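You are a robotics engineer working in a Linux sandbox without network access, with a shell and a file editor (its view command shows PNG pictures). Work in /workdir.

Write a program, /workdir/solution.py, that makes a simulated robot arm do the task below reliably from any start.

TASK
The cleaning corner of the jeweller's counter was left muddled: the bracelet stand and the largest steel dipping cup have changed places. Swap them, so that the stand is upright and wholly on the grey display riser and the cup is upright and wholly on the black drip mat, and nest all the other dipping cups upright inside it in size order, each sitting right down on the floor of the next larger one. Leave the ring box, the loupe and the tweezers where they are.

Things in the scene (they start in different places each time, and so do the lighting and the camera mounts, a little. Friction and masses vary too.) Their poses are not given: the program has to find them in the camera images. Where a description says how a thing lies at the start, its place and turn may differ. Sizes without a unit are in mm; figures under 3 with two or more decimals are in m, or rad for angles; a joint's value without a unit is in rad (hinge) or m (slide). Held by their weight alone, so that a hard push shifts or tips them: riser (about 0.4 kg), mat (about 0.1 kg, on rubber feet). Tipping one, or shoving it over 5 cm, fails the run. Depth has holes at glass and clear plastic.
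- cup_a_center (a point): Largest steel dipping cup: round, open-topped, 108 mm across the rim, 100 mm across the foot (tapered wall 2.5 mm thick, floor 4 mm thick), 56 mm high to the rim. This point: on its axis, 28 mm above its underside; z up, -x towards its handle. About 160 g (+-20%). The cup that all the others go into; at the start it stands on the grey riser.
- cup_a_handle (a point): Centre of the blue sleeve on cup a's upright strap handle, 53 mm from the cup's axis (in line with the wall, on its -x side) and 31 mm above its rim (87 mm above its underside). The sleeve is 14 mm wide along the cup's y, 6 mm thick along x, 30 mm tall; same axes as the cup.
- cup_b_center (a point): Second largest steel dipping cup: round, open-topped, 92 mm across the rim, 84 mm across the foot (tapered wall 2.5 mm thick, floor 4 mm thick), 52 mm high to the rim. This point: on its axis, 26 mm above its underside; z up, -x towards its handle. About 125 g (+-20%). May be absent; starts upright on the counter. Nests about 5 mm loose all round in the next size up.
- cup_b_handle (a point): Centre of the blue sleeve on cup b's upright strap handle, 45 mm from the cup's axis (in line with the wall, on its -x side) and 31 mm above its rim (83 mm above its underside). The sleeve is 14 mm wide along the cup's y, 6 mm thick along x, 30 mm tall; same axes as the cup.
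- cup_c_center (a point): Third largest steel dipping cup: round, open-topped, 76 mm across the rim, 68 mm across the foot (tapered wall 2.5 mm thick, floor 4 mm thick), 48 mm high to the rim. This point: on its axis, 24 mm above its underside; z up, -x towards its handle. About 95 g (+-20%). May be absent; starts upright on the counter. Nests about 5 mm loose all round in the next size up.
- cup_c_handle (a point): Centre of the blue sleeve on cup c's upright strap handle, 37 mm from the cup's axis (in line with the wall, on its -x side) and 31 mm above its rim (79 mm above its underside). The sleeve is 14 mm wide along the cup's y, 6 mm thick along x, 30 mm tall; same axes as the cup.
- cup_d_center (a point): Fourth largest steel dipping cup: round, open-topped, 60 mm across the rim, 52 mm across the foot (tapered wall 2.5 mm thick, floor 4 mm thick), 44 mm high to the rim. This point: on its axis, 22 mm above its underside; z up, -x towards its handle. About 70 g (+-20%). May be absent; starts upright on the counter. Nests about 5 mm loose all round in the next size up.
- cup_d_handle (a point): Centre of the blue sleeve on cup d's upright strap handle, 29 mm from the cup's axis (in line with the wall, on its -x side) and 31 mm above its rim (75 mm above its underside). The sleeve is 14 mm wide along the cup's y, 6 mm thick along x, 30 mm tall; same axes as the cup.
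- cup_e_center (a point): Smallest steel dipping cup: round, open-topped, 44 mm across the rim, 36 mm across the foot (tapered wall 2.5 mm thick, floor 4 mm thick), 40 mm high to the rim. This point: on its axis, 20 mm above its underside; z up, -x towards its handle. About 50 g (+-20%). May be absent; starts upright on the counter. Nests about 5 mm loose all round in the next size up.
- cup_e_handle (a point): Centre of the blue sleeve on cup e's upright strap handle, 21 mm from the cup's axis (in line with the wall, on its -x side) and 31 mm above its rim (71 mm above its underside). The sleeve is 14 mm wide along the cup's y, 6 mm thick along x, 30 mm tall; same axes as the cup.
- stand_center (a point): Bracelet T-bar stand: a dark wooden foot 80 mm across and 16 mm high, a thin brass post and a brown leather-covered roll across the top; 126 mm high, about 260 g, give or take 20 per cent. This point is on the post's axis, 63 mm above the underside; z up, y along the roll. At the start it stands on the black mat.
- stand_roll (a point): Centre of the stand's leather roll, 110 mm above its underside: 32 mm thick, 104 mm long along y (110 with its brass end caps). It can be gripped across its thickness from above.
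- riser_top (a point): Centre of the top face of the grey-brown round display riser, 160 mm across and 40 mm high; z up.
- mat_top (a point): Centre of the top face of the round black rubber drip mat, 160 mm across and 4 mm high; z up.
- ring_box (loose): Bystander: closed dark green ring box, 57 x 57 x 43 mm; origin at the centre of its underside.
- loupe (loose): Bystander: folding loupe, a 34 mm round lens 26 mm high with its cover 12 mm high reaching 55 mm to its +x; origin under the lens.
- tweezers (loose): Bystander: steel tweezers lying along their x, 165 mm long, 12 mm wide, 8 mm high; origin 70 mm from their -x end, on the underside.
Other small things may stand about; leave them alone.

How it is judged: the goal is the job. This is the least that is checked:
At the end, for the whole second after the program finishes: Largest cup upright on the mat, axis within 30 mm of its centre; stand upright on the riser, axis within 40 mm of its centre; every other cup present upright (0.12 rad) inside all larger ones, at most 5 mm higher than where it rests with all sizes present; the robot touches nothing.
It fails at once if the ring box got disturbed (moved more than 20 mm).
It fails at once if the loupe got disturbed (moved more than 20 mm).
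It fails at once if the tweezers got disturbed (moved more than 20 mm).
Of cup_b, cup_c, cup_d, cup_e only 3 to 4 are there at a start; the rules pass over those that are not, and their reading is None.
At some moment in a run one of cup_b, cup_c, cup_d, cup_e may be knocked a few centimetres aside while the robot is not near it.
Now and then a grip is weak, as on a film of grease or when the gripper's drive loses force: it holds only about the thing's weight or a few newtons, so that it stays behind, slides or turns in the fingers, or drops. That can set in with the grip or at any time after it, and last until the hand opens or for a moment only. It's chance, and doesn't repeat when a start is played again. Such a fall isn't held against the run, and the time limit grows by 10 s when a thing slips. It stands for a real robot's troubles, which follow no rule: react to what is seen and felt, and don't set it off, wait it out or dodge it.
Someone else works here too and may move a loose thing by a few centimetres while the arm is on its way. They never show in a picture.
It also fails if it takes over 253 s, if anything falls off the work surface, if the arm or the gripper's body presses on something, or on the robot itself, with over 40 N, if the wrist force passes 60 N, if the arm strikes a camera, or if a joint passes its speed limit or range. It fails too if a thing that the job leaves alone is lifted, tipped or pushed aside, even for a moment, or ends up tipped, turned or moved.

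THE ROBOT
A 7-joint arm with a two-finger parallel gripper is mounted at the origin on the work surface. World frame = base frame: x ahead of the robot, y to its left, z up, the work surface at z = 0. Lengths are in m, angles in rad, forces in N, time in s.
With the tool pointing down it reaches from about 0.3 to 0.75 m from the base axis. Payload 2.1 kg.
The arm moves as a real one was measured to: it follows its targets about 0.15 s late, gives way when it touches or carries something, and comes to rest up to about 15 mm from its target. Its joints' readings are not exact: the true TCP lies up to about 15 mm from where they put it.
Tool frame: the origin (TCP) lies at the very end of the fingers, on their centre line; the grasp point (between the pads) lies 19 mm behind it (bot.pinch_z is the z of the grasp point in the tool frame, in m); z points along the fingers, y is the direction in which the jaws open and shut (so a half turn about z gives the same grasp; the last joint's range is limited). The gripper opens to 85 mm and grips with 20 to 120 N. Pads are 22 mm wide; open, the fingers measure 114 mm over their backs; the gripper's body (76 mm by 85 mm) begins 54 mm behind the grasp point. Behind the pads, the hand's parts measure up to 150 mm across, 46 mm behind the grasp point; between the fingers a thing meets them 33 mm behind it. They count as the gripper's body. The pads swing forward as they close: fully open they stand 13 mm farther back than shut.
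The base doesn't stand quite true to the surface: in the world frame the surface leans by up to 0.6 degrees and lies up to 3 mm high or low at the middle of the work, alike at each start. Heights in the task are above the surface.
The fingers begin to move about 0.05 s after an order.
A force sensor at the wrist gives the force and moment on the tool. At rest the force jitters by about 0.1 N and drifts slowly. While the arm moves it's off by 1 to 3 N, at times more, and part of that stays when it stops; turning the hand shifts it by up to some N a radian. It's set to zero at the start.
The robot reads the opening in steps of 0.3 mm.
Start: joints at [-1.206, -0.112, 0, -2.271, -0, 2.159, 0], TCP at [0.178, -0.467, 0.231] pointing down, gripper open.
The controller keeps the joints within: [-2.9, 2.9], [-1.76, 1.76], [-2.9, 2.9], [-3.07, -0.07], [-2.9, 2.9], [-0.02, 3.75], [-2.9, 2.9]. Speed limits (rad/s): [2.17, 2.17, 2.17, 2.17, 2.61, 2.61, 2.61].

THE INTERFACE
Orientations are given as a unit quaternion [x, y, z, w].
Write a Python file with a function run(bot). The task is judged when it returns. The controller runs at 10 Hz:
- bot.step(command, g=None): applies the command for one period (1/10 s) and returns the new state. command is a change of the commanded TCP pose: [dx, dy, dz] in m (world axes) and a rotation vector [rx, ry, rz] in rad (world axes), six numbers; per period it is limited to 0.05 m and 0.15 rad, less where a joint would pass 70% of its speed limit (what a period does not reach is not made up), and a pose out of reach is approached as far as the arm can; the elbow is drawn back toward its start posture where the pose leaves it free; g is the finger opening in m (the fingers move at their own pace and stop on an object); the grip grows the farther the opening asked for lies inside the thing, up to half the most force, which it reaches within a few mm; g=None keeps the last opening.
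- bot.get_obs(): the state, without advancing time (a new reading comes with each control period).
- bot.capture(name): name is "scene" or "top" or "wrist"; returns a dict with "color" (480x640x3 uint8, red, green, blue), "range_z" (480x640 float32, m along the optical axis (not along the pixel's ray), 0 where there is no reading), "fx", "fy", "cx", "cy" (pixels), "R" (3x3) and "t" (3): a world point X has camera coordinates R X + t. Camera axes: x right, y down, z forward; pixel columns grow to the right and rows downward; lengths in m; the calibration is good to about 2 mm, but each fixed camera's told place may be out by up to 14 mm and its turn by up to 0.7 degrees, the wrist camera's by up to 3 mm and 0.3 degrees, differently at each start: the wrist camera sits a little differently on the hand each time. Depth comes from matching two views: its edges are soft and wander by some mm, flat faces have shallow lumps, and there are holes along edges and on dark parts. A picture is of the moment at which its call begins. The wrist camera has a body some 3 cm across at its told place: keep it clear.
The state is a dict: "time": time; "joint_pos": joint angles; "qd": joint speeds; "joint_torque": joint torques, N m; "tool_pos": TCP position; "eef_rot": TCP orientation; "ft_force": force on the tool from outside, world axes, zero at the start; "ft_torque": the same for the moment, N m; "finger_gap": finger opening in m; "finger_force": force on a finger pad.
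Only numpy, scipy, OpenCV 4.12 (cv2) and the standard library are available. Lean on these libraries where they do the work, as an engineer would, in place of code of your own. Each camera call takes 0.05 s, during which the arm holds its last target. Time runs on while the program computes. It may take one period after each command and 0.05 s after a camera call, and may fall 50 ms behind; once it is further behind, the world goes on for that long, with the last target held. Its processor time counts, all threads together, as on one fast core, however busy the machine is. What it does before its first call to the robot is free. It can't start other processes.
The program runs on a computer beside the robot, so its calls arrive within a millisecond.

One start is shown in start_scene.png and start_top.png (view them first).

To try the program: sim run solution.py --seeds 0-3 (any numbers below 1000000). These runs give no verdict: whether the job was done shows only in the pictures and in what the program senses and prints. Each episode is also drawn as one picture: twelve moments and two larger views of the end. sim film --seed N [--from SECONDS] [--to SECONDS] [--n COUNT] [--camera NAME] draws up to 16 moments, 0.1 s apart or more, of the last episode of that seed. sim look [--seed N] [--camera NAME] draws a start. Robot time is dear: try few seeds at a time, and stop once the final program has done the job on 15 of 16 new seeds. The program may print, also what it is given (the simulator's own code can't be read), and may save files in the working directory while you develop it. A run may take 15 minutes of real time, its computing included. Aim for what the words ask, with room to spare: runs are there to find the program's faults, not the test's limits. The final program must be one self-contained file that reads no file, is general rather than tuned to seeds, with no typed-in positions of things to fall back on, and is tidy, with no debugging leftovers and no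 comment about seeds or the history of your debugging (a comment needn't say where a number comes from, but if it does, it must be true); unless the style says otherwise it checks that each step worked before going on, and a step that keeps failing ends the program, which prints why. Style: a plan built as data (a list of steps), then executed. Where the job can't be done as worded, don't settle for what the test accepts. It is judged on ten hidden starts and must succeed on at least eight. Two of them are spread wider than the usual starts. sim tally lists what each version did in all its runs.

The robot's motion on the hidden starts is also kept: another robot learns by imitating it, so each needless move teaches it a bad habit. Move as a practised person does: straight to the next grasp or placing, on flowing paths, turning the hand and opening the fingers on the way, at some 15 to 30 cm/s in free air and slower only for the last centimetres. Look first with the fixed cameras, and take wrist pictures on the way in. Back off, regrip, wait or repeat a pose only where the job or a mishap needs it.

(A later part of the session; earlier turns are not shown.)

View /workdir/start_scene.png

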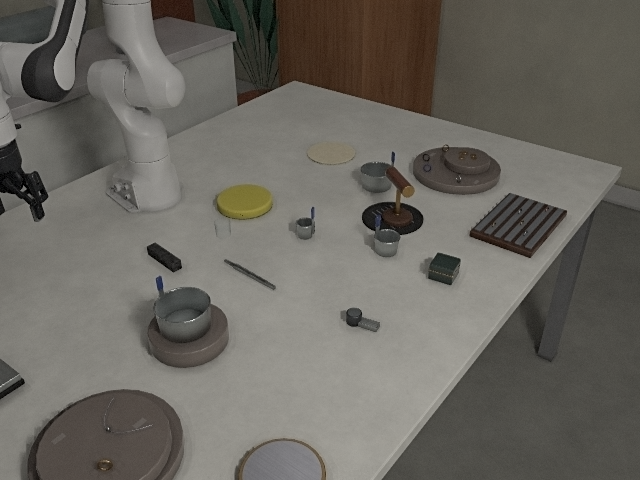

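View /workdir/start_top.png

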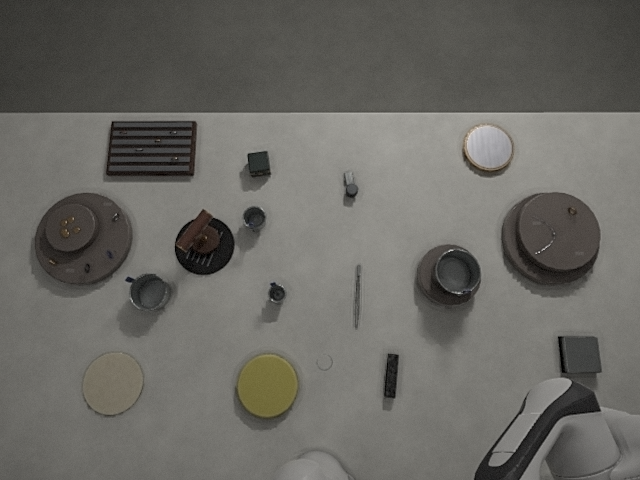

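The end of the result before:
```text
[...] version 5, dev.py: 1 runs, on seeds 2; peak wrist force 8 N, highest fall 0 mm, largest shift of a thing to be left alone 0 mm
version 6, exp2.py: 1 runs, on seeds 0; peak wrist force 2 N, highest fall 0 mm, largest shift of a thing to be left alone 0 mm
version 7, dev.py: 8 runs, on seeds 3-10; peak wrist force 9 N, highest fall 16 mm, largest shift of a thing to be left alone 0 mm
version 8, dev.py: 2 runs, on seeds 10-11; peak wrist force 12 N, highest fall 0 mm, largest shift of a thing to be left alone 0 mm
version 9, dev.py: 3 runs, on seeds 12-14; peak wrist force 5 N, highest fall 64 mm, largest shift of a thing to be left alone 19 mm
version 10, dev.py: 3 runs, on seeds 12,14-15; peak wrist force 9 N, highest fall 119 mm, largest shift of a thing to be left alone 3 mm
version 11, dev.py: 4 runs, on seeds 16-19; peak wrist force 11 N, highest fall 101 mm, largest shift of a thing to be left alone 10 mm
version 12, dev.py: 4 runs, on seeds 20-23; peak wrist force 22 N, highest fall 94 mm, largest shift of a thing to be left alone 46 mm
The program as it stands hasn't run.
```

```bash
cd /workdir && grep -l "46 mm" /tmp/bash_jobs.*/*/stdout | head; f=$(grep -l "cup e has fallen" /tmp/bash_jobs.*/*/stdout | xargs ls -t | tail -1); cat $f | head -120; ls pics | tail -30
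```

```text
�PNG

   IHDR  �  �   ��K�   IDATx�d��r$͎$�b�Ń̒~��r����{��}��d����qfxD��I�m��P(�?�㿛��E���ޥ��w��ݙy�������j�k�֚������۟��y�RTDD������������j�f{��?1��̌�o����}�Y���j�n��c�s?�����~�Z�^L<����m���}�.3fs�m�2����=�p�R���91s)e��,�BD̼�"&&f�[D��0Q�UT�����\��Tu�.Z��,�"bfc<)e�^k��j13aⵗ����̰�N�D��1Qusaf|�����]�S���Q��R���lo"��{~���v~��F3�j��f�*f��,"�c���,"��f�"�^��9����"�ښ��93��k8�PQsË;����֜"���֬�KQ"63"r���5����۝Jѽ��j����Z53fvsb¹e����0�����+���\��6�$�Rʜ����g�\�h�#�Zùj�����NTK17r�{�֘���Ƒ&faq7f13�kk�lǩ`�{�����^��)���}ߵ֢e�)�,2�T�"������z�k-w'�Z�ڋ����T���Z"b�L����{m܈R���p>�]EK�9'N;�V�Z�t�(^g���U�!�R�Z����{�Z����Zk��`T���?�#*n��5��>����Z��3n�cb�c<��<<����l�(��Yx�UJ�k����5���Wéuw��73<3��h1�N�W��v��GU�|��{��P-�71��Z�Wr���������䎭������ۊ�.�<���!]s��3�
����q��.l Q)��̮ޟ�aa�Vj9WG"O,��3.5�Jkm���^j�{3󚋈T���H������53_k�m�%�5QQ�ߋ�`&�k��jkf��{�uv����W^k����EN�Vju�f)Ϭ��N>��xD�1���y_U�j7�y�/&r�R�N^K�i�{�Z�M�g���\�Z똳�:�4�9����߿fV[�zU���1|｝��:�RT��*���{���x����ח��þf�^���"��{���"Rj�)q�mv, �RU��Y�r]�����<{����9��{�ED�Ufn����j�]עN7��k�e��(�콝h����)��U\0U�s��p����xNf��۶���}�l����i�ADE1�Ͻ���Z�̉���c�Ͱ�X�s1�^k.wZ+,?>��.�?��l�pl�Zs'3�R�K	����À���v�޻�1Dq�a���D�Zc�Z���[��z���Tw���}ͅ������t�m�͍�Dt�5Ƴ�^{ÝÎ��ަ����Vk�s�,��NDX1��`����x�	���;��2���{�1�mVk����0Kሪ"��as2��''"���D���n�uűߛ����q%�V[�bf��߰�q��U���"�ww���Z�8�����Td́#�زm�ST�ɉ�ȶ1�νbk�������>���.� N2�@k�p��4����R-���������DL�0.�6�x}�J)������xZsw��afD����@��ք�,��c�q��m��z�̽���N�����V,�`��H쎓k)___8!�c�LL\J���{[-���nHQ�̄5$�czo�� ?�Z3	�<���N'�#b�����x���L丘�b�D���k�H):�ս7n�����}�0#�7{�^c<ZTXȩ��
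R�"��z#�s��"?���E��q�p[�E�[�"��Ts{���������� a[k��`�q����}�{o&�a��Uk='�0�̢�*N��XK�Z��i%f7�m�?���w��z}�1T�}D͈gKq"�DmN�fD�y��ֆa�k"�4��Y���´���?����j�^Je&wr7�2�t7,b��ڜ���R��ؤ�����������Z�^k-䅪��GU��Q-��1������m�2�$�Rt�i�eL���z����i)���<%"	��/Z2"f"bX���ϹJ)��L�3���[���R�繮k��ת��B�e��w"�c�{�Z���������Zn��kN���"ZkM�	���"Ӫ�Ժ�3sQ%>7�����9��[����}�F��nD���߻����Ș��:�h�;������\�u�"��k�1�"�L�9iQx�m�VU�6�f
O���c�(�6�{�y)z.9�)<3,��`m眽ww�s��"�Cv^Jy��R�p"���������$�RKD�s�]�Y�F��JXF� �;�����~��εj)��cqlΉk�ߋ�[ �,���#�������9� ��&�f��g<p�c�C��k�c�����<?���F Ų-��v���<<Pmm͉�$J7Ft@8w��>Ƙs1~��m�'�C���﵉�Ԋ�	������bI��)#=�����k��!8@f��mź��Y#9���0}�~����;o���3�wX�p�D�������V�� 7m�#C�!��NsNxY��wsw�]u"l""X�R
 *r23Q��|����U�6�`�Z�Z�]`N�Ddn���,*,����a��m��y�Kkm�Y��ޛ�mL7���Ҩ�Z�E�	'�c΢:��3�Z��"b ����7�2�DA{�f�,p�k�RJɷBJ���mTU`���N��j���3-�E���9ǘ�>�b�?���l���M)��Ǳ�s�������Td��"�ZT	� '�����c����Ea�8�� �a�9�Z{�U[5�Z[�Ұ���c"�c �i��QQ�!,�6���1�w�`俾�������8�0�c �s�
�=�s�m��;`DQ"�c�P 9�99@�^�V�;��oI QET���^��}_��{�Z�\� ��Xލ��i�q?�^���n�6d$��"���4HR�y��ZU�Z�s�GE����]���q�������D����`�>�'���\�!Ek�-���t���,��
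U�֪� ��{���RT�M�H1�P��Uն��o3c"/����/2l���	��(��A��`߱�p3NO�m�����Xh)ǝ���:�s��L"�*�Y�qi��z��/UE��U��w��d:Ȁ���30X	�O�53t�N�Q�;k���� 0G�,,L�W�}b_� >2��Ukm憬�ofn�~BkX@��Ρ��c%V)�^c�g�� {����
���:B�x���5[@k�d�*�Ux\w����W�' 4ƀ���D�D0������%���^{�9GFs��{����z!���XU�c@&��^K�mf�Y��̅e�IN�T�@8��5W�'��s����79�����h�_]�>�����1��}}!�+���x-e[Dxp��T��H%N8���8�kN7c����3�sX"�x
Qzkqr����Rks"�Uģ��c�2|�\{���D5/ ��p�D�ݟ���{�C����f"fbw��-{�&1���i�J���Z뺮�vdn�D>�@D,0{Y�����TsN�1����s�������{���m��H��\�l��_������5 �|;d!�����??o�����^�Éfkk�9��̅�	�d���~���c�q�����6�ćH���s�c;�fnNND��D������{��V��� ��ZK���_N�j��Z�s�
`�~+bvw�%�\��h-��ޖ1�B捼PEY`������}�{c��8и�"jۢ��_�"P ���(�!i8�~��+����5�����O��6"��GfC��u�V$�NS��ֶ}�^f{-���-�� ��݆�W�V�� �$ �m�𚥔���M�Ȋ��6����:��̽w�-�g�. ׷m�&,p*x�ߌ����1�W��1ʘ������}�g>���+\;�\k���������X��i<F�69�3����e�|�w�v	l/u�����r^����lx�3wǕ��53�۩OE��mϰr���Kw��}�Rk��T���2K����"
@���U��z�T�R9��&�t��Ą�y�����6�r�Xj�QP�B4��HN��MDsbs9!�RJ v��N!����2RJ齓Sk���М��h29�h�t���N�<�i 1_-�5�$��8	��پ�{<J���R"��;?ֈ���w?O)ET8�5H�z��5�?��E�Jd�zop�?��lo��9�dȉ� �����Uryrc�p-����ԢZ�}��vkMDל�tM�>?�,��z���{�,�{G$@��3��B���z�?�������8�~��_���ހ:��`��A��[K�M  �����-�Lf�us'��O�ֆwy]/॔m{�9��+}��u��3Q�r��86'a�K-W�j�H}��D^KUQw����P�@�5cx������9��<D��"�9&�sI<������"�Zgf�""���4��8
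�R�|�u�w���3����J��RTQ�7��{)i������1�9���*�V��R�E�a8D���8�� ����B�9�b���:����Ok��ٽ��Y��-��a�.���'N��UB��l�� K`��3��_DPh.���]J	�	����啓���{ok����	�(
�X=˴{ﯯ/�[���Z�\S��DY� ��;��8�sM���SJ5���sF�O����,>��~�Rj��¨S�����*9� ��ދ�f<h���Z���	4I'r(�>? p���6<0�<ύ\�0��Zeθ�:F/N}��>J)�׵`�U)�e!���D�Qk�{���&'ù�AD��km&f�9Ji���!���D����@��B�����`bTC�������wF-Q�Q�y�,r<+��sMGAF�՝��W�_�>T$� ?�Z����D2��~�.�C�ME�6���m���}�5�V8�����[K���Z����U�0��Z��<8���&�R��|�������Nx+��g<�5��j����c��z^rA��[{�wol n�Y�j)�`�
31�}23�(������������&����z�9ݬ���Z>?��8�i�P��ɧ-���6o����Zko0�QE���Ə�[��Ɖ���$Γ=��1����^x�m�p����+.	G�m�-*��P�i�#�p��^k�������t������6��|�Bc^W_k�R����������j�e�laS��;���Cpי�^��"?�^���+��1��GF>'��ۺw�K)k�Z
؛o����n�碂��z��Y�����!�$�0ά�������k��139qF��ѣ_�ͳ.P�ᱰ�m�J��s����������<7���巅�X����b���8�1;)���̺���f��/�D_�f�mp�%��1\��_@�6�c�k��= "\F $�u���Ed�	����(��ӣĳ��C�/�z[Ud�6Q��OD�ע|M �;��t7�ޒu�	��H	�gR!vߏe��auN�A�e��.r	Tg�ڵ�S��@w��9g�W��^k%�a����KN۶�����L�R@'���;�w����sf�-jp�6��,���m��>ƨ�n�{oܸs�q�?��;�}��*cL��s����2�g���\Ӷ�1��;ȄZF��f�;r���_:�i?q_�����3x�(o����bn��u͵�y����_�s<c��j=	���C�5���wQEE��l[k5�+��y��k�QJu7ʫ���0�$����}Ú��¶F�`�E��w�;=N��c����X�1�G�b�/��jo���� �{��bp\'O.��E���z�3�ÆmBPkP� f�Go�'�2��E�3Po�{�,5��s�q�U4iga)N3��կȪ��xMǫ1K����r�9�0bJ�[	�,�e�H)%)$���Y7xzM�b��l���r�{'\_��~���5D˂gHl�眠>f\쭅UeA	j3���x��k��ƹ~�=<{�R ��{m��3�y��ٕ�ƻ�J�΍D*��D� ���7�o�n�S��b�#ZkEQF��l̼�c;�%g�%�LUm��밋���9^��Ƣ�q���p�Ĉ9p�,���������L(�|8�H��Ƴ�b��� �qH������s�����&��/���?d�?��I���6'�����x_�Yff�0 �>"�HPw���t���@$V230��Z (Q�����C�3ìe����O&�9�u�������3�12H�NH�ai���6�T�ӑ�!���C$�-a���	�ʱD [�W|l�Bt���A�m�S88��4;�5�92������i�8I������1FmUE����״mZ�ðA�!%��0�Ed��1z��xjm���[��e{#��)n���$Jto�5�������:��Z����R�&B`"YYDЬ������k�|]�΢�s3њ�Ԋ(�tS������Ne�YUu�Ǔ�QjEM��Jҍ G�Np�[\	����$Q#���:���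 ǅ�3? ȱw�X�u]@� tHr�q[^���8IsNt��������C�_��j[JAA�dB�\[�����R�R��EA7(Z4��\h�]�
��0�?B�e`M`Rkm���zƘse�� da���ɵf� �	ӳ���>�t�_����2��&���)�M�}�!LP��j��Xm�� ��/���g ظ��RAW�a|�  1{�^�v�`x�9g)�zc���_1����������ڈh� ó�9QYoE�7����!"�=<8��!�*.)3Ta�!A]�����z��*�Ĩ%�6�����s��z]'�lI���z�u�@�x3e�^�F�����_D�^%�u��h�X
���g�WGb�w���=K$�Z���~}}�D"������je7���9=�3�(8յU��L`��3�tVќi�f�$����j)�v]���֜fV�U޲0��:��r� 
"=ڣ'�-a�3So���Z�
����m#�G8+���Eͭբ�Š�)GP�Q4�8hk���r*kQ�v'��y̼�Zki��5�q����"daI7G�w��,�V������z}1�(b�b��G��h���ڶ���U����U�)�
>��}�8���<
���H�~�w � =�����Jx_����'��������D��秵���1(ú5g)	+�*Z�/���1wG��p�f5	��������� *�z����%1�'��}�q�����,J�h�=q�#�uz}�l��R�}e��}�8��$��Q����G{�g7���l��[� j̙/0���"l���l����Ǌ���m8��n��:�� �FD��v*��YK�$�]꭯5Qb?Ѻ'�XU�G��~��0y�v �!bx��[��w����1�ԁ�Y�`zj)���e���!�8O��=Z�A@;v� ���Z�\�6�F����e�� �����:]O���Yp�"�F
NDEˎ�H��`�%b.Z�^8�H�!"��,D������i퍢)�����ϒƫ!i6C��\U�Zh&c����#���d!<�{D{̌��<��xG�s��)�T�A����$��X���΂�,�n&���I|�)āGx;U��?q�MEXЅ����fUy�<q{8�0��0�I��� ��:t�h����^>���y����F͎�;��3}DAG�b��!�� x��&��u��qfD����߿���S��%��D��d�c��������!��ݠ~s�6�S1Fp���f��s���'�"s.����q90!��_'�vDc���b�n���� ݇���???p��lvc� ��Z6AdE^�#�{G���)6�r���&��R1?�cI�D`[[��l�y����w c`�Z�u]�aW�L0���`8fp� 5`�YXD���`A��RJ�H��fn��� �����>��^{����{�e��
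�����@yĽ7�3aO���`'D$����2S� � �E�����,{U�6x*��20<",F y�C�@�!FN?�A1s��l�AAE}�Vۜ�̞穵�9�Ӥ�X��m�5�c���)G�����E���{o
2�������
���H�Q{�.0D8��i
�ZK�5���l;��aK�����K�ڪ�|}�*����:�.,jr�V���VtC�ФE�:�#z(B�V�ly�h�r'�E����Z�	 ��5'�>iG�*�@x�pK��p���!�$G����崢�o��q��Rp�R�C V�6l��K��@r���+��8�r�b���w����0��X��
fQ�d�c�p��B���<9�6���91�m(4���>�S��U�m���"0(#]���cBon�\�9��(��س��v]�\/�E������s�S�u�Zͩ��`ٳ�Y���E�v"H��М��Q:���Zsr���!����͜|m�e�e�;�%E5�5��n4"�y�ੈx�	!�9�ջ����}��V������i~ןi�� W��b������݁9��
����m�Ă��gd��$�	G�Xk�1�^�P�g<=�
v*i	9�^_�$�[�_�dy\U_�e{㰢T~?�\��c��QV���E���{ae����z1��������{_׫���"���Zk�>��F�#�TX�5�6Cǒw Ւ���<#�Z{K�����k�9�(HO�ۺ����@��t��= ;$bJD�D��#Y)!2������{m���.�x�1���2�t�g<�n�A���D�5�h�>���e�7�cᥘUK�ESܣ�."���Z�,���O�EāP���]DZ�drd������������nW�@������A���@��|H����+:v�a dl,�������b3Q�i"���#�4��*\H�Ŷ��4挵)���G�	�~��M�@2)��{�pJK)s8WO�Of�<PU�CDZ��7M�d��Z5U�.�Y�f���{�5�GX���-�|����Paڎ�W�	a��a��^�?}�d��2�Ѕ!��NU<<N�IF�(F�1�_w����JD)�@�9�Q"��9G�7�2f�g���}���){���OC0
0������sBn��v��g����B ��֕�%!�Lh9f&(i������CR���@3�u_`�	A�V�Vϕ��.�ڶ�6�-D�ZG餷v��Z���D����3�Rq��@���%���������d�*�,X�5�03&v'ɊRZ*sdi�{kh���Y��&k�T�Oo��#��+�wZ����~�FD�k��O�[�[D�����W�5�"s��Z-�}�"����p��**�}�����'PKN*��Vk����(�J3� ��P'A6�<�J�4 _^�)��I��Z��@əR#1�{ #8����\I�-��+�6�� DE��Z��1=�o�͒��s��}?�vMUך�����W���͌�J�n�����į��~n]{}��֯�$����NC�����YJa����"�S��u����������v��ܣ�	�u;B��l�
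_y��TK���蜳�b׸](�]J���AqBQ�i�`��|%�$A�� �	���<���0jZ�JE'-%Y5-���k�r��S�"U_p	�`J���&�R-�)�L̲�y;�ڂ�dÏ05�:hG"��c ��QC��1�L��<gjQ�(f}����=R;�?g�-(�����1J��aPlĩ�N\8*�5`��F�r�����)v�3 :i�U�5���yN&�"����{h䭅�'ys�?D�O�E���t]J1s�����>9�O =�*kz6��O�s�c�~sN`��OԶΕA���;%;�g\W?�"�m<�9�̋"����<P�J��ZM�O$s~�GTP��P hn��Z���b�(�e��+�͒�n�eQ�cbj��,<Ǆ	��k �@T�uz�<�Z�����)����Ƚ_׃��6:�9����y�R�^ےG���}�`b�ˉ	���2�Z�bj�}�hyK�73�H���Ev%��x��I�~��Z(�*T��q�m{�5���/3�`F�*1D�gkuu2;� :� �c���g�P ��~];����ƎJ�1`��T@x�u]�"8��ݸB*
����3Z6�Do߆��2N�__��*K�Z+ҩ����֟�?`����[߆x�����G���V3b��)6�9��-��z��Z��B�}g��y���a��k�`��T
D�W����6!��DGΐ���L����V����o<�iA�ٴւ������~,/�P�᠈�޵���3,"�ț!ŕ���P�%x�Ix���*o�.d�"�y8����Cd5�講�9���
bY&�\�~��	�!�l���V-n��2{{��2y²���AU�Y���a�Xs���/=��@bEe}��\�+@&�����4G��g�q�>�Q����t�I�6,vTJ)�v'̕䯖�B�0�@�����9-k(��Ytj�k��Pft����LEZ� Ģ�Y���TD4|d%8�
N�)ٜ˂K�+~�����^(��;��څN�)��ؗc?-@x9�k)�#�K �x8!�e��-''s��{��8J Ù�eۢ�թ�JM�
�6�C ��f	��lEן
�v�D�-2�+Qy�� 4��k/P5qߑP��m�m���X�p��,��L$	5%��xF��3���g�V����LX�%��7�{=�E߃r��Z�
u��"jf�`�VN ��U�����և��བ��5�[����w{]�_ǡ�[Rv�l�Z��o�C�"D�\��0<�������5V��!�����4�"��,��u]��!��<��mX�54SvrU�S�`͘����bi��`L��W���߿8������-�[��
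�ag���}1���@�m�<%u�z�*)�.'n%w�L�7��RC]���<�\WWU (3F�C�~+aI"�sB�PD���7�r��Nݏȍ��}�U��=(v*B�$��<���f+Hoр�U��"���B�E|n�=�'5$�=���}�X���á�:8�Pq��3��3����J!����>������M��
yĚ�uQ��@v�J��B�NU9���S�,���:3#"�� >sw� ���GR���tf��̵���{m��t�B�"����Z����S�<9dQ���£�V�[��AY8X^lhI�">��Dpf��3�y͵��ȹ���.W��<�չ&�x<�&8qڐ�t%�Շ�ة�bfW���L�`IP��?Q�9�{�	Oa�������A��s�gU�2��c=�sڊZ�<Uh�wC;b��ę�8�	��6ȶ�ۊx�ɟ�A)��"l�����1�Zbj�Tf��i�C"�"Yr��_�ט��9�N#<�jI47V����i[�U{#4q3ղ�"��lx/�ۿ�F;�j�_�J-L�� ���Z�S9�<#5"~�psL��t��J��7 ��s~}}�Ȝ����d�V�����8dTd���&�)�C�$�<�Sr��r,���hv�b��Z�yn� `�p���1��
��+	H���>�d���\%sz�p��"�'�Ì1Pu���d�ZG���O�NP�*��UB\Mǀ���*	+������}?��zO�N{�5Z(�GI��YL�6Auy߷��`a6�������{��J/�~�bs�T� V�1*��9ꑜ(�I��'g[�9����C�v@�؀^�p���c� E]��\��ޛ�'}����orv0��%��~��qrJ�8� �9q����$4���i!��ߋu,��߾�`8�p��)X�_/eA������=�&s�p���$+�������G�� �F�NP�2�W�r�P#b\sy���毯/��ܲlo��)4��~~ Q�V9a6�����O��%���H�Յ�r:%p�I�0�fKD�|�r�!wGXD�Ipj'�_P�so{h�9�;Q�r�5��A�
~���
�%LH�1����0H���K)��6����fF|N���� \�@"�k.�W�"bN>�DxTc<!�,�H�Nt�m3q��-{���<���1 60<�������[�"��<c@G�-�/#A�k�z���}c�J����`���(k.dr��F�L����^__ȥ�ZH�-h�`	�\>�/�{����<T�����\�O����2�*�R��n���)�4꽵�q%�����\�׹�����-ɺW)���'�#�x@Q���,0'1;E#/E�a�c;
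�,�TKE_
3���Z�u$k1�!�"��<??? �c�ƽ�%�R�H�9��+I��:�Q@���KQ����"�Ʒ��V�VJݶɃ@Tkea��K�QJ�H#��<Q\t�ΐ�@χ��q����͝Pۅ��2?�P9�Aʢ��!{RR�'��,�����j���뽖=�]��c�DLHt74�����&�S�&t"��9�vLyJ�	�g�yn��b�*Q\���'�H���|cJ���|���O�-��-f� ��v�P��x���kMۆ+ &�I�v�t���<��Rʝ�f�0�� �� �9��#�Wj"b�����A��v�$�So˒ג�	~l�A):��<9�o�UJ�A�/ѵ!,+��~2���U�&���b0�XI`���-��2&:e8 
�H�%�d��A��b��	aW%��8�k���h�Ac .TDO�y<Fo�l��Շ8$;F K
��Z���H�W�����D�b���*�
3���������'�8�4��~l)
�s�3rL�ޟ��_�!���I0.�fLt��1�R ��Y�%D���!�V�x���k���Ua^{#oF�	��ۿ�A,C�"��p���`U[�?�߷mc�!p�9�n�}ߏ0k�J1�Y��,bz)�  s�dw̒����ׂ9���?8������6	�؝�;(z����Aӭ'��Z�q��;*��jSǂ fG�0�X{�C�IY��J�j�C��A�:��3@;��9��f@�������a�������(S� ����N�M??????��޻u��0@>�.ď��S����:Eo�_�Ҥg��0���-5H��x(�b�j���}BHJ���H[�� �m��\0u�b#"�k��G�У�tܣa��1����#� �I�u]����!��"r���������Zs.l���[$ݚ��م�΃��8��[�Rx>	2f@^Ѭ�cS�<�m�NZ<�e�m�%FJ�'Y2��:D$�3$�4�� �&�z��R����Y�� ���B�9l-���s�C���AN��49����E�e!'�R���#��N�1�^�@,�~�$4I�;�Sf�
��Z
<����*�s��d�#�R�߿?��V�`T7���ȂS����	kv���BY����l�F����J����R�#��N'eL~��� ��n��"Zz����L�XB�~ܝ\�9e�޷U��G�|����s�����ts�<�W4��f�̩�VQ|����z�E=ϝ�Cɵ�i�æ�l�;�Q����1���ȘST[��u%Ȏ�?�׿�)?z�
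�R�7vHLH���v�K��ߘkĜH��r`�@`���R���9g���t�9Mᓬ�TI%���
��䰰(?@v.����43�������wm$X�D7��V�c�l6=`L��@����˄9�%�u8����-� ϴ��y�眧��+"��M�յ��F&�b�1�eM	!����^�׈? �r�\�4��4��fm������/ym���ЗFj{�\ ��gG��
6�4�k�N�7���D)�Wd����Խ�0s)�֜�
�'PID�*�`Gs�Ö��H�J���T�5Y�p3�<��]E~~މF���9�=uA�ǎ��N�S�A?3�e�l��xq9nrZk�Ț����K����<	
���Yx����<���s���e�s MGI�9���(M�U=�_��`A��s�;(���Io��s&�eU�`��0gO�P�;I��01�TcH��ί;����!\���_sn��:�`Z��C0�RQ')H��pk�F4("n�cb���k�}�����XƲ�3v�2��gT�1D�eB��I��B(��[�c<YH�N���c�aa�a�<d'�^k�zH]��6�p����@+W���%9�*��UJsԜ}� t����-G����"�JTH��9���P]�۵8
�q���
f��%4Y�"�TU���|H�h�73t�8�s�#RW��u"@᭵Z-&bs��ڰ�;����cvw1��ب�H,���;E"=����9?6��.�|QE��!�#�0�(3{���{�!0��֯ 3�9`O y?�A���=��u]�x�1Xm��1h2�9A�bo��VZ�0t3�Z��� a}؋�� 3۔�ݱ�.t���hv5`v�ȄrfD�V�ef{mtӢv+�H����1&4�j�/�j u%:�s|2.v��H<j�9h�#�:���$�ݿ���� �ւB���o�	!(�xl
/i�^׫�&���q�&+�L��H\�-��-����c<�Xk"�4���w��sNb(��G�MD��)�@D��5�R��E"Nx 4���$f3��a5�C��J�h�R|v�~�YAw�W_BD~\��PsI*ƓY�>QQ8X�(�3�9.C?FG��$�]\s<��HEI6/�E���	;�׊i��m�i{��}\��LH�g@�r��`�1��!\C1����<(vd�J8�9Z�<�Z2;�;9�_)4��;�r3ԧ	j�#lYX�\prk/���@�9[	[�͐�����91�!�+���4:�p�y)z�@�(�9��p�ƈ1Vf�[bB�;�h�ڟ
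HQYR�'ED;�d���u���TH=E��)�`�*�ý�Gc�ؑ�ƌ�T5`bb'_{}}C�7#���4EӘ�L{Ȟkẁ�ZĶ͵B�{Āp&5�����g<8R5����FI? ��8a#F~���_@	X��~G�Uȵ��:3X(�c4ͦ��A4�n��6?���!�Y�]X��:����:�f.qIvb��$�3G)+����g���$����A������"��w@��=��D��Z�q��E�W�ܮ_�,6U�y� �eh��\�����s6����?�i�a8E6�f���F�j)��b�����{9�� -�3�uu�RCQV4
�XF(���O~4���:A� ��BNU3�E�������V�H� Y��HUwX4noRl��!h�V�P��4�	����LJ@%�-�s6qΉ��''�<�D>��a��k%[��K>��%'.����9^xIA�:'�p?1i����M,Ѧ8��@�V������WF�3��;���.+D�O��5�x;�W�4b�sBwOUJ)��	�@``�ݲ �'�$u3n(��EBJ1�̲[9=�f���_~�#͸����f�(���7p"!�HI����kef,��P���އ�6yv. �R�j�F��̈5�m���h�Q�a{�-���M��_��ٔ�ǭ���6�Zb�@�C=~��0BOuU3��"��}#	D\�����-�y�AN�S+�_�Gx7�D�!q���o�MUZm�]����K
��u���fhr��3��E�}��T1��V-N�y� ��0sm	8��(о�oLX;�(�If}%�"���BkP��E����9�5Q�����z�H)���7�D�j�k��qa�Oh�^���w��*�^c;)�`�Dj�F �]pw�mW��K����V��3ƶ�CEy��ZO��rBxaL)��/Xɚ"	L˘�^
�Y���5�`���d`(����x�z ��:�{�1'j0a���!��ʀ��Z/�s~�y�"BG���F�� �G�=�l�{G%��2�s"�S?ɮ�x�g���5�TD1����;��Ȑp>K~!��K13�+ a�!�E�O�2ϜR��^�a;.
����g<�'���M8��P���
�%g͖+�Q��'��am;E"��>�h��A�s���S�R�m��9@9���EL�򰻋�N�I�5�tw6�)$���:n��;�@�̈́�����$��c�O2��������yD�'/Ǌ�{f������%N~hJ''�(�"�jE)5���?1,�� C��9Y��!l�z':"��R%ʍ����( ����Udfҋ���h�!��#�v��DsN(@����#J�ٶ�~�_P�M�:Pk'Ga-�l-�a�L��M_H�V�a��1Kqo��5��� 69ƀ]�[#����E�\hR�IV �cl3x���Ϙ�_]U~~$���'�R��cHJZNȼ�)�ɒ�y֜_�߸f5�x��[�����h��1��P�{}�@��,��[Ű�{����<�v�]�",�sM0����J0��J2S$E�v�b{�Q��V�O�T����kE,X@ܥxy"D�5��Z;�-�q�0;�<.0��ܼ��ZC�
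$�6 Ԑ�)��J�{���j�aT*�� O�T�Z�*�IQ�u(�#$;%���ziΊ�l�3��4A��(JUq��Z�Q��|�ILk�V�8���4 �JNJ����l�����-$+%zN�&zߏeQ�S��r�,��*�t��3W��N���fTr�pO�X��%id��?�.���Jt��%���K�HnJ�V1_�W1
�nX:M���e�$:�LC=�?D�p��Zf�z���k��cX�O8����E2��܄kӍ`�{�0\��ǃN��N8�ɡ�icf�>TD�q�|0�� À�NS�yl.
��j!'�?�s�)юfq��9�cX������p3��ǡ�4�S���RBB�[m���qrN,�*�e���+�;2΃F��^�E|��ս���R[�3c�y�5F��m�tADX�|���
��J���b����1����E}ن�r��X,�6"���R�g�~!�w7	Uv�qr8Xr ׵��y�~ab;��Ր��/B�"�� +X�df��]��jB�������8l D�)x-u��!��Vɑ�H��(1A�� ���1��Ut��^D���(�� \}��w�#��Z@�>k'�էZ+�9�=	bE���/Y~�c�E����D��-�%��PB�&������=��穉��)#����r�(=�q����� L܌N?C��cN�(��߿H��6�����N0�]�&�&ϰ�hf��Ȕ~~N��)�@���ة5'�VPl��HDs�Ѐ VE7š�D�V���ڮ�z�'�НO�y',�h��9����.J��u�D6��UU�ׅ�b���\D4Pk=��Tw�) ����t1!���D�'&Um��p6YF	��&dBLH�=�y(JYX{�^��^_%���|�E�u�����/����]Ε23󘖽��"Bx����fwuk�l'��v���3*5� g��qwK�&ĝ��C��ٍ}B ��1qv�o'[
���������\������~* N� J�w-�r��B�u�����
�Z�R�;���5񚐇��Ƣ������@��`�j��w��I֙׵���YjH�ph��0�ޚ��)Z>�ͩ�NX1@2c��+Gg�jm�Ma�'�Y\��/J����#�8 �1۽_+�
�c��N��֛�mĝ)!_k
KQE7?������턙+��	i��0�0���k�)�O����݄ے�L��Q����W
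�Sʜy��"Y"���z]ѼQՀRa���\�b9�dg[�A�p�����z�q�)�u�Y���"!��˱�W��-��1��~~�"ܐȯu]��_�5�<�|\�Ì��Br����2��A�m��"Ӂ�C,h�_��
���4�Ý!<��������+�zV-J�P��j���O�$!G,����L�A���Ͽi���ij��+���2�֊A7���9�3�.�s���ΘZ��$����y���,1Gl�1G�:�d��.<�d'	�V@DAPl	Ej�6F��D��e��޻��1 �<��~2E
�=Kα/H���o���-NB�d�����}C6Q0�����1�l�Q3��,f�+���t{�0N�p&&����"�ɉ�@�7�y͘n�z�P�d��گvfN����E[U����'���<Nb����NuO��#�q��ݲ�d~"�~�T B5��p@�/�(� "�h.�lL:ǆ�8�),s��ll�u]�K#A9�߾ ܬ	�H�c�u�6<�HA���<��#޵����'�z}!c��Í�*�GL�8c�q�{ ��/FL|��N�d/F����`�`9��8=c��V=�BP�9`����0��}0M�8��kr�o"B	���Y���v�з�] ���}c��i����5�~���č*a��߶�u�I������/"g`�󌯯��08��8N���~�^c�&"gD)9Ҟ�Z���$�9;\���������.*V���u��w?m���Y��Y-�yP`�9&��<㈒&]�����0`e�8���D8mF��_��Y2�r7�Eك��Vt�%8�`�e�.�AXM����p��)5�u��Ώ�hu�y�u�Z>kfݎ��,�RMm�Q[E��XvJF�eg���Y����K(!c�b� �����P�v�v~��(�Z�W�'M�5栵j���"�i�u����Ť�r�F/�d߉���c����˝���>Xk�s�~�� �s���D����8k"����5��������'s*���	�G!a{}�f�������T��D��:���I
Ѭr~��vp��>��O8ԡZkl&F{�k8p£��Ѫf7�s1��\�Ld�Ra$Uǯû��Cn:�'3�1�]D�y���o��a(y�(�d0x�r�ifa�P��6kO0�<|^�#�%"�Q�N1Y���g8q*,�&�5�%+��;�P)M2Y��U�������UȻ�wI�:�������L��9����P ��S,�!JB/��k����_�l`ė�V�P 0k���p�ps�Ulf����w�o$>�P�����=����9��Ιgf�6�x]/������A�e��y���5�|���N@�����bx�����O}DU��3Uu�y(��ZKr9a��\�Ջ*Dv�Z��n��[���Ιs�%aO�[T���E!�I���gf-��~CW���>�c��C	a��,!��r��.�ݟ3���dY3�Aۨ  ?���^WW�LtI�'@ϲE�%�=�!�^
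1o�ca@�T$
fA`f��~�$�ΜF�i��H�ϯ��K��#"/9XU�s�I�c�@�e��[��O@[;�1ɄQ�9�����ܨ�"�_��Z(f�H��_�<�ר�D��o� �׶��#�Gb�ȯ���t��>v��U����>A����R3� �9?�h�y
�z6�"]����M^z�+N�E�ˡ�&�`|XI8�� �W���\{^͓J�[�@wL�ӊ�9��EUE=�@��6� ;zL z�Fxґ��W{Nhn�\�sKv�x]Vb�4��9x�}���Q=�t������y�kt3��(�e�nv����Y���J'�k��5)E8`�a0*Q�6 i�g�������j����TH�0�AX������땮7����`���$���8��J�����"�[������P**���Js�6��f�9<�F�^=6" pb �}�P>H>�f�D���'-�GhP�⒢�JE��Fg�(��Ƚ�b�����*���Q�E�v]�EO ��
zߙ��o����s? G&T��p	�IR�-������,��l�9&FU���2���w����)w���m ��~���_`GÅ��A�m吳ׄ��z� .�Z��'������N���ߎ��XF�]D���7��n�ɘ�t�EĭwfY!JN�S�(�w@l6�ɻk/}s@:x�ꍻ�ޘ�mT�������Z*B�� �of�
��3$�"Ys2��� ��pf��4�6:����s�1�i����x��n�����ڜ+�C�H�K�9�j)�f���I&9&��v?��N=v���cLT�+S4�]O�Zk�&��% �9Fꆸ#3}'�AD����oV�<tI�&�,3���u���<��j������R��*3(�I@m�R�9E�����σg0���:=�ѭg�~���������w�% w-���꯵�9=��@���C�g�r�MK��g���ۦ�;�7>�A)�r6��Y�K9E-�4��Νő �g!n��nt��/ tP�Z+l1e��b��O�z��Z���]ҥ�jH�mN3�5MFz�V1�R˩XI*��ke_~�i�I��
�Y#z X���A� ��]��MtK�j�6��:q������~C1�4 "�wҩ�KL���7��B�a�BTDњ�b%c�X���o|�ad�ߡ�J̘�U�f��o$�0��A3] =����.I4Ey���G��H�i���D�?�X��r�j�q��Oݚ�0@i:�Ds��Q&+x/f_��S"*�W�H)/#�T/J�����7�����z���Bg՘	�CQ����N�#k�U���7�w,����� �f�:-��z�^�LHԱ�΀���'w(��BT�����ǰ\`�9w( 6���p �Nz��y8���EX������#w�m�
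uL�M-��S*�"t�9E�~�_���y���)LC&�f�ZGz��+5ǃ�Z��g"/��%rb��PR[C4��B"r8��-�f�2�Zs�]kA�1*蒃���~]�O���̥�0�u]��R˚��Z9E@��*������%��r�1=:�N�ń�I�Ati�;V ��#������i&��8U�m���1;�Z�X.7�]��JA��m��A�KS��H&��,�{*XkS�kh=����k�2��Ņr߶[o۠5`��g	蓪@R��R��̎^q�m��)�~�d:��\�w�U�[��&�LS8KDD0��!q�z��������~}e+]�YF��L+����⨜gީ�u^!>��L¢�����!��x
|c&Bg`<�*v�1r$���sM�.�Rs�;?�lA%afx>Ϊ9���j�w	E�w�"z������f��#��HOq�܍�Da+��8~TDaR(Q������hLa�m���+"�T�"��3d �Z	ţ5$�Z(BA����8�\KKqa�n����_cJ�%2��ֺ���Q�4�tJ26?�w�u����޶%C��&w�dq��|�@��l=T��ϊM}�\PX�9W)z?xI��Z��{k���qI@N5�d]ɪ��Ɵ�*z���N�q�;�v�A����p
g5��z��')z���\�+t^Rb�֊���v�E���&T�"�	�?�5�h Qg��3����n��+��3	\iSp�8��H{osNbF�1�M��~���!:���q�f��[���_d�1�Ўր�E[�� �$A�6�ޯ�W�Ê�����7I�2?3W-����]Ė��Vΐ��:`�N���#�:7�r�� 5D\k<<=�!����-ʷ�����&�>?�<VvdQ�r���,� �"��'RF�QR��'eB�b�Eh���k) �@���/>=�;y♠�r�+e���.��(,�I#(k�;K��`��LT��̶@ϨM������TD���<K����1b
n����������Ώ�߉�2��dRD�������V 8��� ���l;
�ݑ���.��
򩩓�5���	C���Rḱ�Q��|��Y�H���hAN�k-�@}�-�1Rs�R�]@���eU����	ΣRh?8�9�l���89���!�{g�l�@�1_4OBUK)E��Оw�r�Ђ�!�s���,�3Ԍk�+�&��7&���]ׅ�]ka�1���f�9�A����goLI �V`�0��z��$�wI�UJ��гF�OTG�baI�����ayx8��C�B��Hy�޿��P�K����'���:c���:�9HќuGd!p��9�)��P��<aH zUHs+3@Tω�Ù�Fo���#�Uﭟ8�~�)�_�D�X3���}.^���9���rOH���j��0C[9}���V����گD�A�7"B��d���Z���N�6`��u�L	�{pv��KX,DQ����N�tF�pgv�����7�cRw�ƽ7rJ�q8ɨ���uuUA})���eZ��[5����J�I�3Èx���t9y�/uΉ3��;�9*QM���9'Z��`xd!'�(�lYT@:�
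��DtȀ�v�G��>�)3�Y��f�le�$[g�����j8�j��|R�#J$=$��	��%���F~o�/-@s�뺠�[;��wA���5��9��ŕ���᠚�J��H��s��z��������z�x�R����l,F�JaR4^-���\k��x!D�Y���j��������J��w�q�°�t�\"Ҍ�� ���.AI��������k�Aj�Qc�E��-���k���`������Q*����9<щ�J�lQ��Lwע�6�_��P��<����]�2�X{a
;1A���WFu5��[�Ì����O�
�U	�ۊ*����SE�,�����6]�8��_}��zě-"���������ts �Qjgs�uVksg��M�i)>�޳�B{y#����҃��j��'���Cs+� ���,����l���
��XP�$z������5g�ƒ��N�	�%�?#�H�����L����|,���y�s_�K�$2c���
�;5r�u��k)������?k�TX�37���!V@M��C�M����Z;B�ϲk܉l�ֺ�l�R*&6�*�Ԗ��/[�^�/�%\�\�cp lz��BG�3�֜m^j�����Z�e��q�}��K~Ct�g����,"�<1>v��s��Ź�k�d���o�8!���[h/�i�Wl[�#�7��랬e`�0�sMLPN���)q%�^QP /����Z�c��J��s7-p����0�#�Ka����O�F���'}�#�;9z?`F��̌C�j=vXa�0�?��!ڳ�`91��RV�C���hA|C����L�������?Ϡ�Ɔ��RT�o�cǯ�� ��9�H�>-�&�Z�6$A&:�\@T| r���Na^Ew:9p�������n~X�Z�6�ی�����ܒ�33��*��P�V�����&�(��ۘ(?��P�
*������q���s���V�Cff�h� 
��ʁR@7��D��?��@�R�$G͎Dw�����bNͰ���+)����>P$�V���'*Z���R8#��2G�9�;���f�+����2sK~ �X��������H)وԖ5����C9RD�L�1���A��^(n�
bR\	��̤"��u�RеvB{���,&h�ǈ��{���.-l�����J-__/ۖ�$�� f���h؍�௯�4�򎉊m���XI�^���}��z�p7W�l����+1w�shQ�Pßs�/����\����H�;�8�k��}���6�|fw������EU=���O�TϏd"O�e��M���G��~Ra|]��_��6�a!Ԕ�:� �w��ya�6�3ƃ�Ӟp���v$�u?�X�g���~(��%E�NV�vᕒ�p!Û9�Zk�):�ۓQJ)E%�!Dx+�B��,"ŝ����f���7&s<�S[�<������ёHaW�:�嘄��Di��J��O�y�"�أt��D͢�A�d�{���83J`��)d��C��=(Ԅ�b�%��X=�P����.G{����'�מg 倛ѵ��EQ��0@Ę���
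©�?H�,RE�!(�qԥ"~�@7&�kM�Є��M ��ZC��S��n�Ao�jE�#�<�\!���y���ߜ[��W����)P②������F)��N�9�PQm��fC�Z�߀T�,"x����h�V�}u(�&ƃ݁6C��$�פ�N�
_)Z��fF=������{��2��o���3Kh�C~��k~FR�����5�Ͷ�A~l���$��l�Z�9��8t��3��I��{�u�7
9�CK-��
�?�;ws��"1?��A��j%b�54������������QQwG��y���ٳ;�����ur�j.�)c�_�/~����.".�	0���j-D<ה�@~ι�?�1>a����`��bL��}o#��cf�'����yS�*!�
3��oh�Yr�#��\��A�
�c�!���{���������	ǔ���[O aQʡ�Ȫ���s�����y�
�V5K)Q�>8�!� ��H��� (g��~C;��̼>XU�^ $��a����ө<l�X "R[�� �h�"@"E�6z��&z���Gq�Ƥ%���<���s�� i�9݈>
���h̞�9��53�^��Ͳ�:W(�`��牪�Z��8��H�"��~�5�#"�H�N�������ˉ�=�F�k3�19aA�d0�ݵ�ѠF<�	|��Fa��,b\�8ZI}��*�@��A;��ň�}{�I)E=Ϛ���\�y	����Φ �u�����~߭U<|m��nf6���spJ8�L�X��������8pǳ-�K	�Rp��n�___��d
��
�,��z�ta3ԕ��cL���^"�Z��&�jq"�����a�Iza�vH�E�2�.���e�Eb˫����n�LDTK�aft������ʁyȁ�P8r�PW�4� �*x�g<k�Z����*,�ms"I7sΏ��s�����uu��H*����k�)K��
R��^�HO���x!��7B����9g���Xʹ�6+������<w�ra&h�J�R术�k/�u|��pǜs�UJY�Da=�;�Vs}��Zm(��л!�������&*za�a)�U������|���녊�̹�k���/�h6̘��1�3D�DK�9Q-����&�R7�6���&^P6V�����W#���3PX��/�&��A�2�{3�fR�G�I���D��@������ZK�Y�NT�:��~��4G#L�ϟ?8ɑ���TN���H�M�˲��g�m�����i���>�L�V�P[��С��P��j�s|!��O�.�b@��^5���Ԋ�<�0f�E��R������Ka�a�<�4%N�}�,�P��)�a3�!;�z`U����E����G��q'�N�щ��~J��.��k-����@�-�3+R������zA��Ƴ�
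r���͜ӳWJbރ���� ��%Šw ����W���v����#"�ra��\k�	�.N)=Ѣ���oP���Q��Yd�i�sNfr/ ��.�n��z�s�X�����h:�MEE�V,"�	��^�%�dӜ�0��\X���i,��;����֘�}�s��&R�m���?�`kd�%���I�������B�wpؑ�G���b����l�����%h��,�2p`Hx{�;}�u�ɩ�???8��\�&���qɣ��"���ʔ�~�o"B�7S��8H{oAI�����10NQ9��p����EU?	���Ã�A5.�/w">р�`��p-�̵�ګ��26.�	5(%�]RY�y��پ�7"SfBt?F05�f_�k�H(��%ˊL4�	ݲ۳2s)"� �Z�Z�����- Y袽7��#u<GRB�d�'���+$�5��(�Vd����FtE���O�p)ų�Y�DeTr��J�)l�Z!Ԁ��g̉֋��F��,������pA5� ���
�R��W��,͜�C%�<ꄡ	P��٣a�qgg�Eн7�d�o��;`�<��Aq�M�9I�G�RUKH�M܋�uG̑���}�%&p�H�����0389�T� �^�׉���'��-Ė���Iy8r~�#�^$"t�]�*����SzTW4�Z�K�=f��x�Ɍ����6�D,��eX���&"��J��`
�^ ��n(CjO���I��#OmN��Ϩe��R���I�BL7&��)�s�8]Y�Q� P?�l�? u�5F�;a�H���h�@���^�y��(^����`w��"b'ｃ�<_�$��V�n�jт@��T�_�~n���Ƒ-�;Dp���}����Qe����("c@��������<W�'~D��2�����0jh���f�i� �0�$o�.aC��OW9"�;�d��8h�-�<�x��S�ga7�A9�88.f{�~���tc�a�3|��z��ߒ��'f&�� ,ĵV�`*�ZA�(�cԜ@r�9]n��a�C+D���x6�C����-����A]��(LD����kL�.$�O�@��)	�BP�C�dTn���Q����u���-%�RKv�>W�\����)@�1�~d6�L�cI�����+.?�d���}?��.0������!�N�M�(&��Y��A�!/|]�LH\���;K������A,��R-V̼g4�o�=OL�ƍ�v ���B��h���
u�$���T�*!��{-�hb.)ь�~�/=�'����蜨���cN��|�r'9��xb<��3����j�*<������_����
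�s�7
�z�$%X�ޑ?��$�%Fy�.�~��,<��%��
`�F�Dn�8����!&�A^�en�$2㝭b0�|�wD*�54h�PI�R"����燴N��:�5��1�R�M3�藆潷����.d�hqDEm��%
� 39z7�\Ky��(2aPr�e�tK'/�c��G
�~��������!i�c?ϣ��2C�(�ҕ� �K��}������)��k����ի������� �.���It�kɜ��2�73N ";�ȥ��^Ec�!�mp/㎖R �p]����ǘ{o�����x�1'�D׊�hf��cf���p�u����m�:b	ډU�z]nP�A%��CW��/'�.xD�F�"��6z���*����D\-f����"n�_�?<�3�H���{�1�\Ǧ���w��<w@���aDZ+�?�,�wp��SJ�HFuYUl��u�O�1J-W�(�f{_H�kQ�J�3����[����ޘ&	�`�K�%8�q�]PϘ�l��k�1'�ti0L�߱�k-���<s��z߷��m*�~�a'a�A�B�%�ut�����#/jr�)�x���x$C���O�0c0�^� �;��f���03`��BgA�-�8�p���=a���a|Cn�}�%��[��"?K��PsNI)A>�B�����,��B�ZAe��Bd�}pE,H���̲S�Ia:��k@�9Ƙc�"�#�ä�p���v�9�>5�+���-�Y���,CoA��muD��߹7�v��v�-i�ښgcw)���sȶ0��Wk�{�R��l�a�	RD�Sr|�N���4�D�=CH�,����)ZϹz�5oA��S�%�Hd�T1c�T%���1*��� ��n��ص���C��������+h4�d����Z[4�r)tb|�s�HI�c���pҢ���� �139a(9]�#��i��7�#���h�\I�p� pA  �tIO�<��2��
�z���=�RF��<�b�9�Z�պ�o�g��D�}�H��1�\�~�sȸ��n�E1^GKq�?�K��~G��R+|Dq�Qy�1*���=�����@��c��0f�4�?o��hz�wK���y ����R*F�}9#5�ϟKD kN�g�÷���Ai1�_���	9��r�벏�f�(��m�FlȲ<σޡ���{�Z
film_20_0.png
film_28_10.png
film_28_3.png
film_28_4.png
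film_28_5.png
film_28_6.png
film_28_7.png
film_28_8.png
film_28_9.png
film_30_10.png
film_30_11.png
film_33_12.png
film_33_13.png
film_33_14.png
film_36_12.png
film_36_14.png
film_36_15.png
film_40_16.png
film_40_17.png
film_40_18.png
film_40_19.png
film_44_20.png
film_44_21.png
film_44_22.png
film_44_23.png
part_0_2.png
part_1_13.png
part_2_12.png
part_3_14.png
tops.png
```

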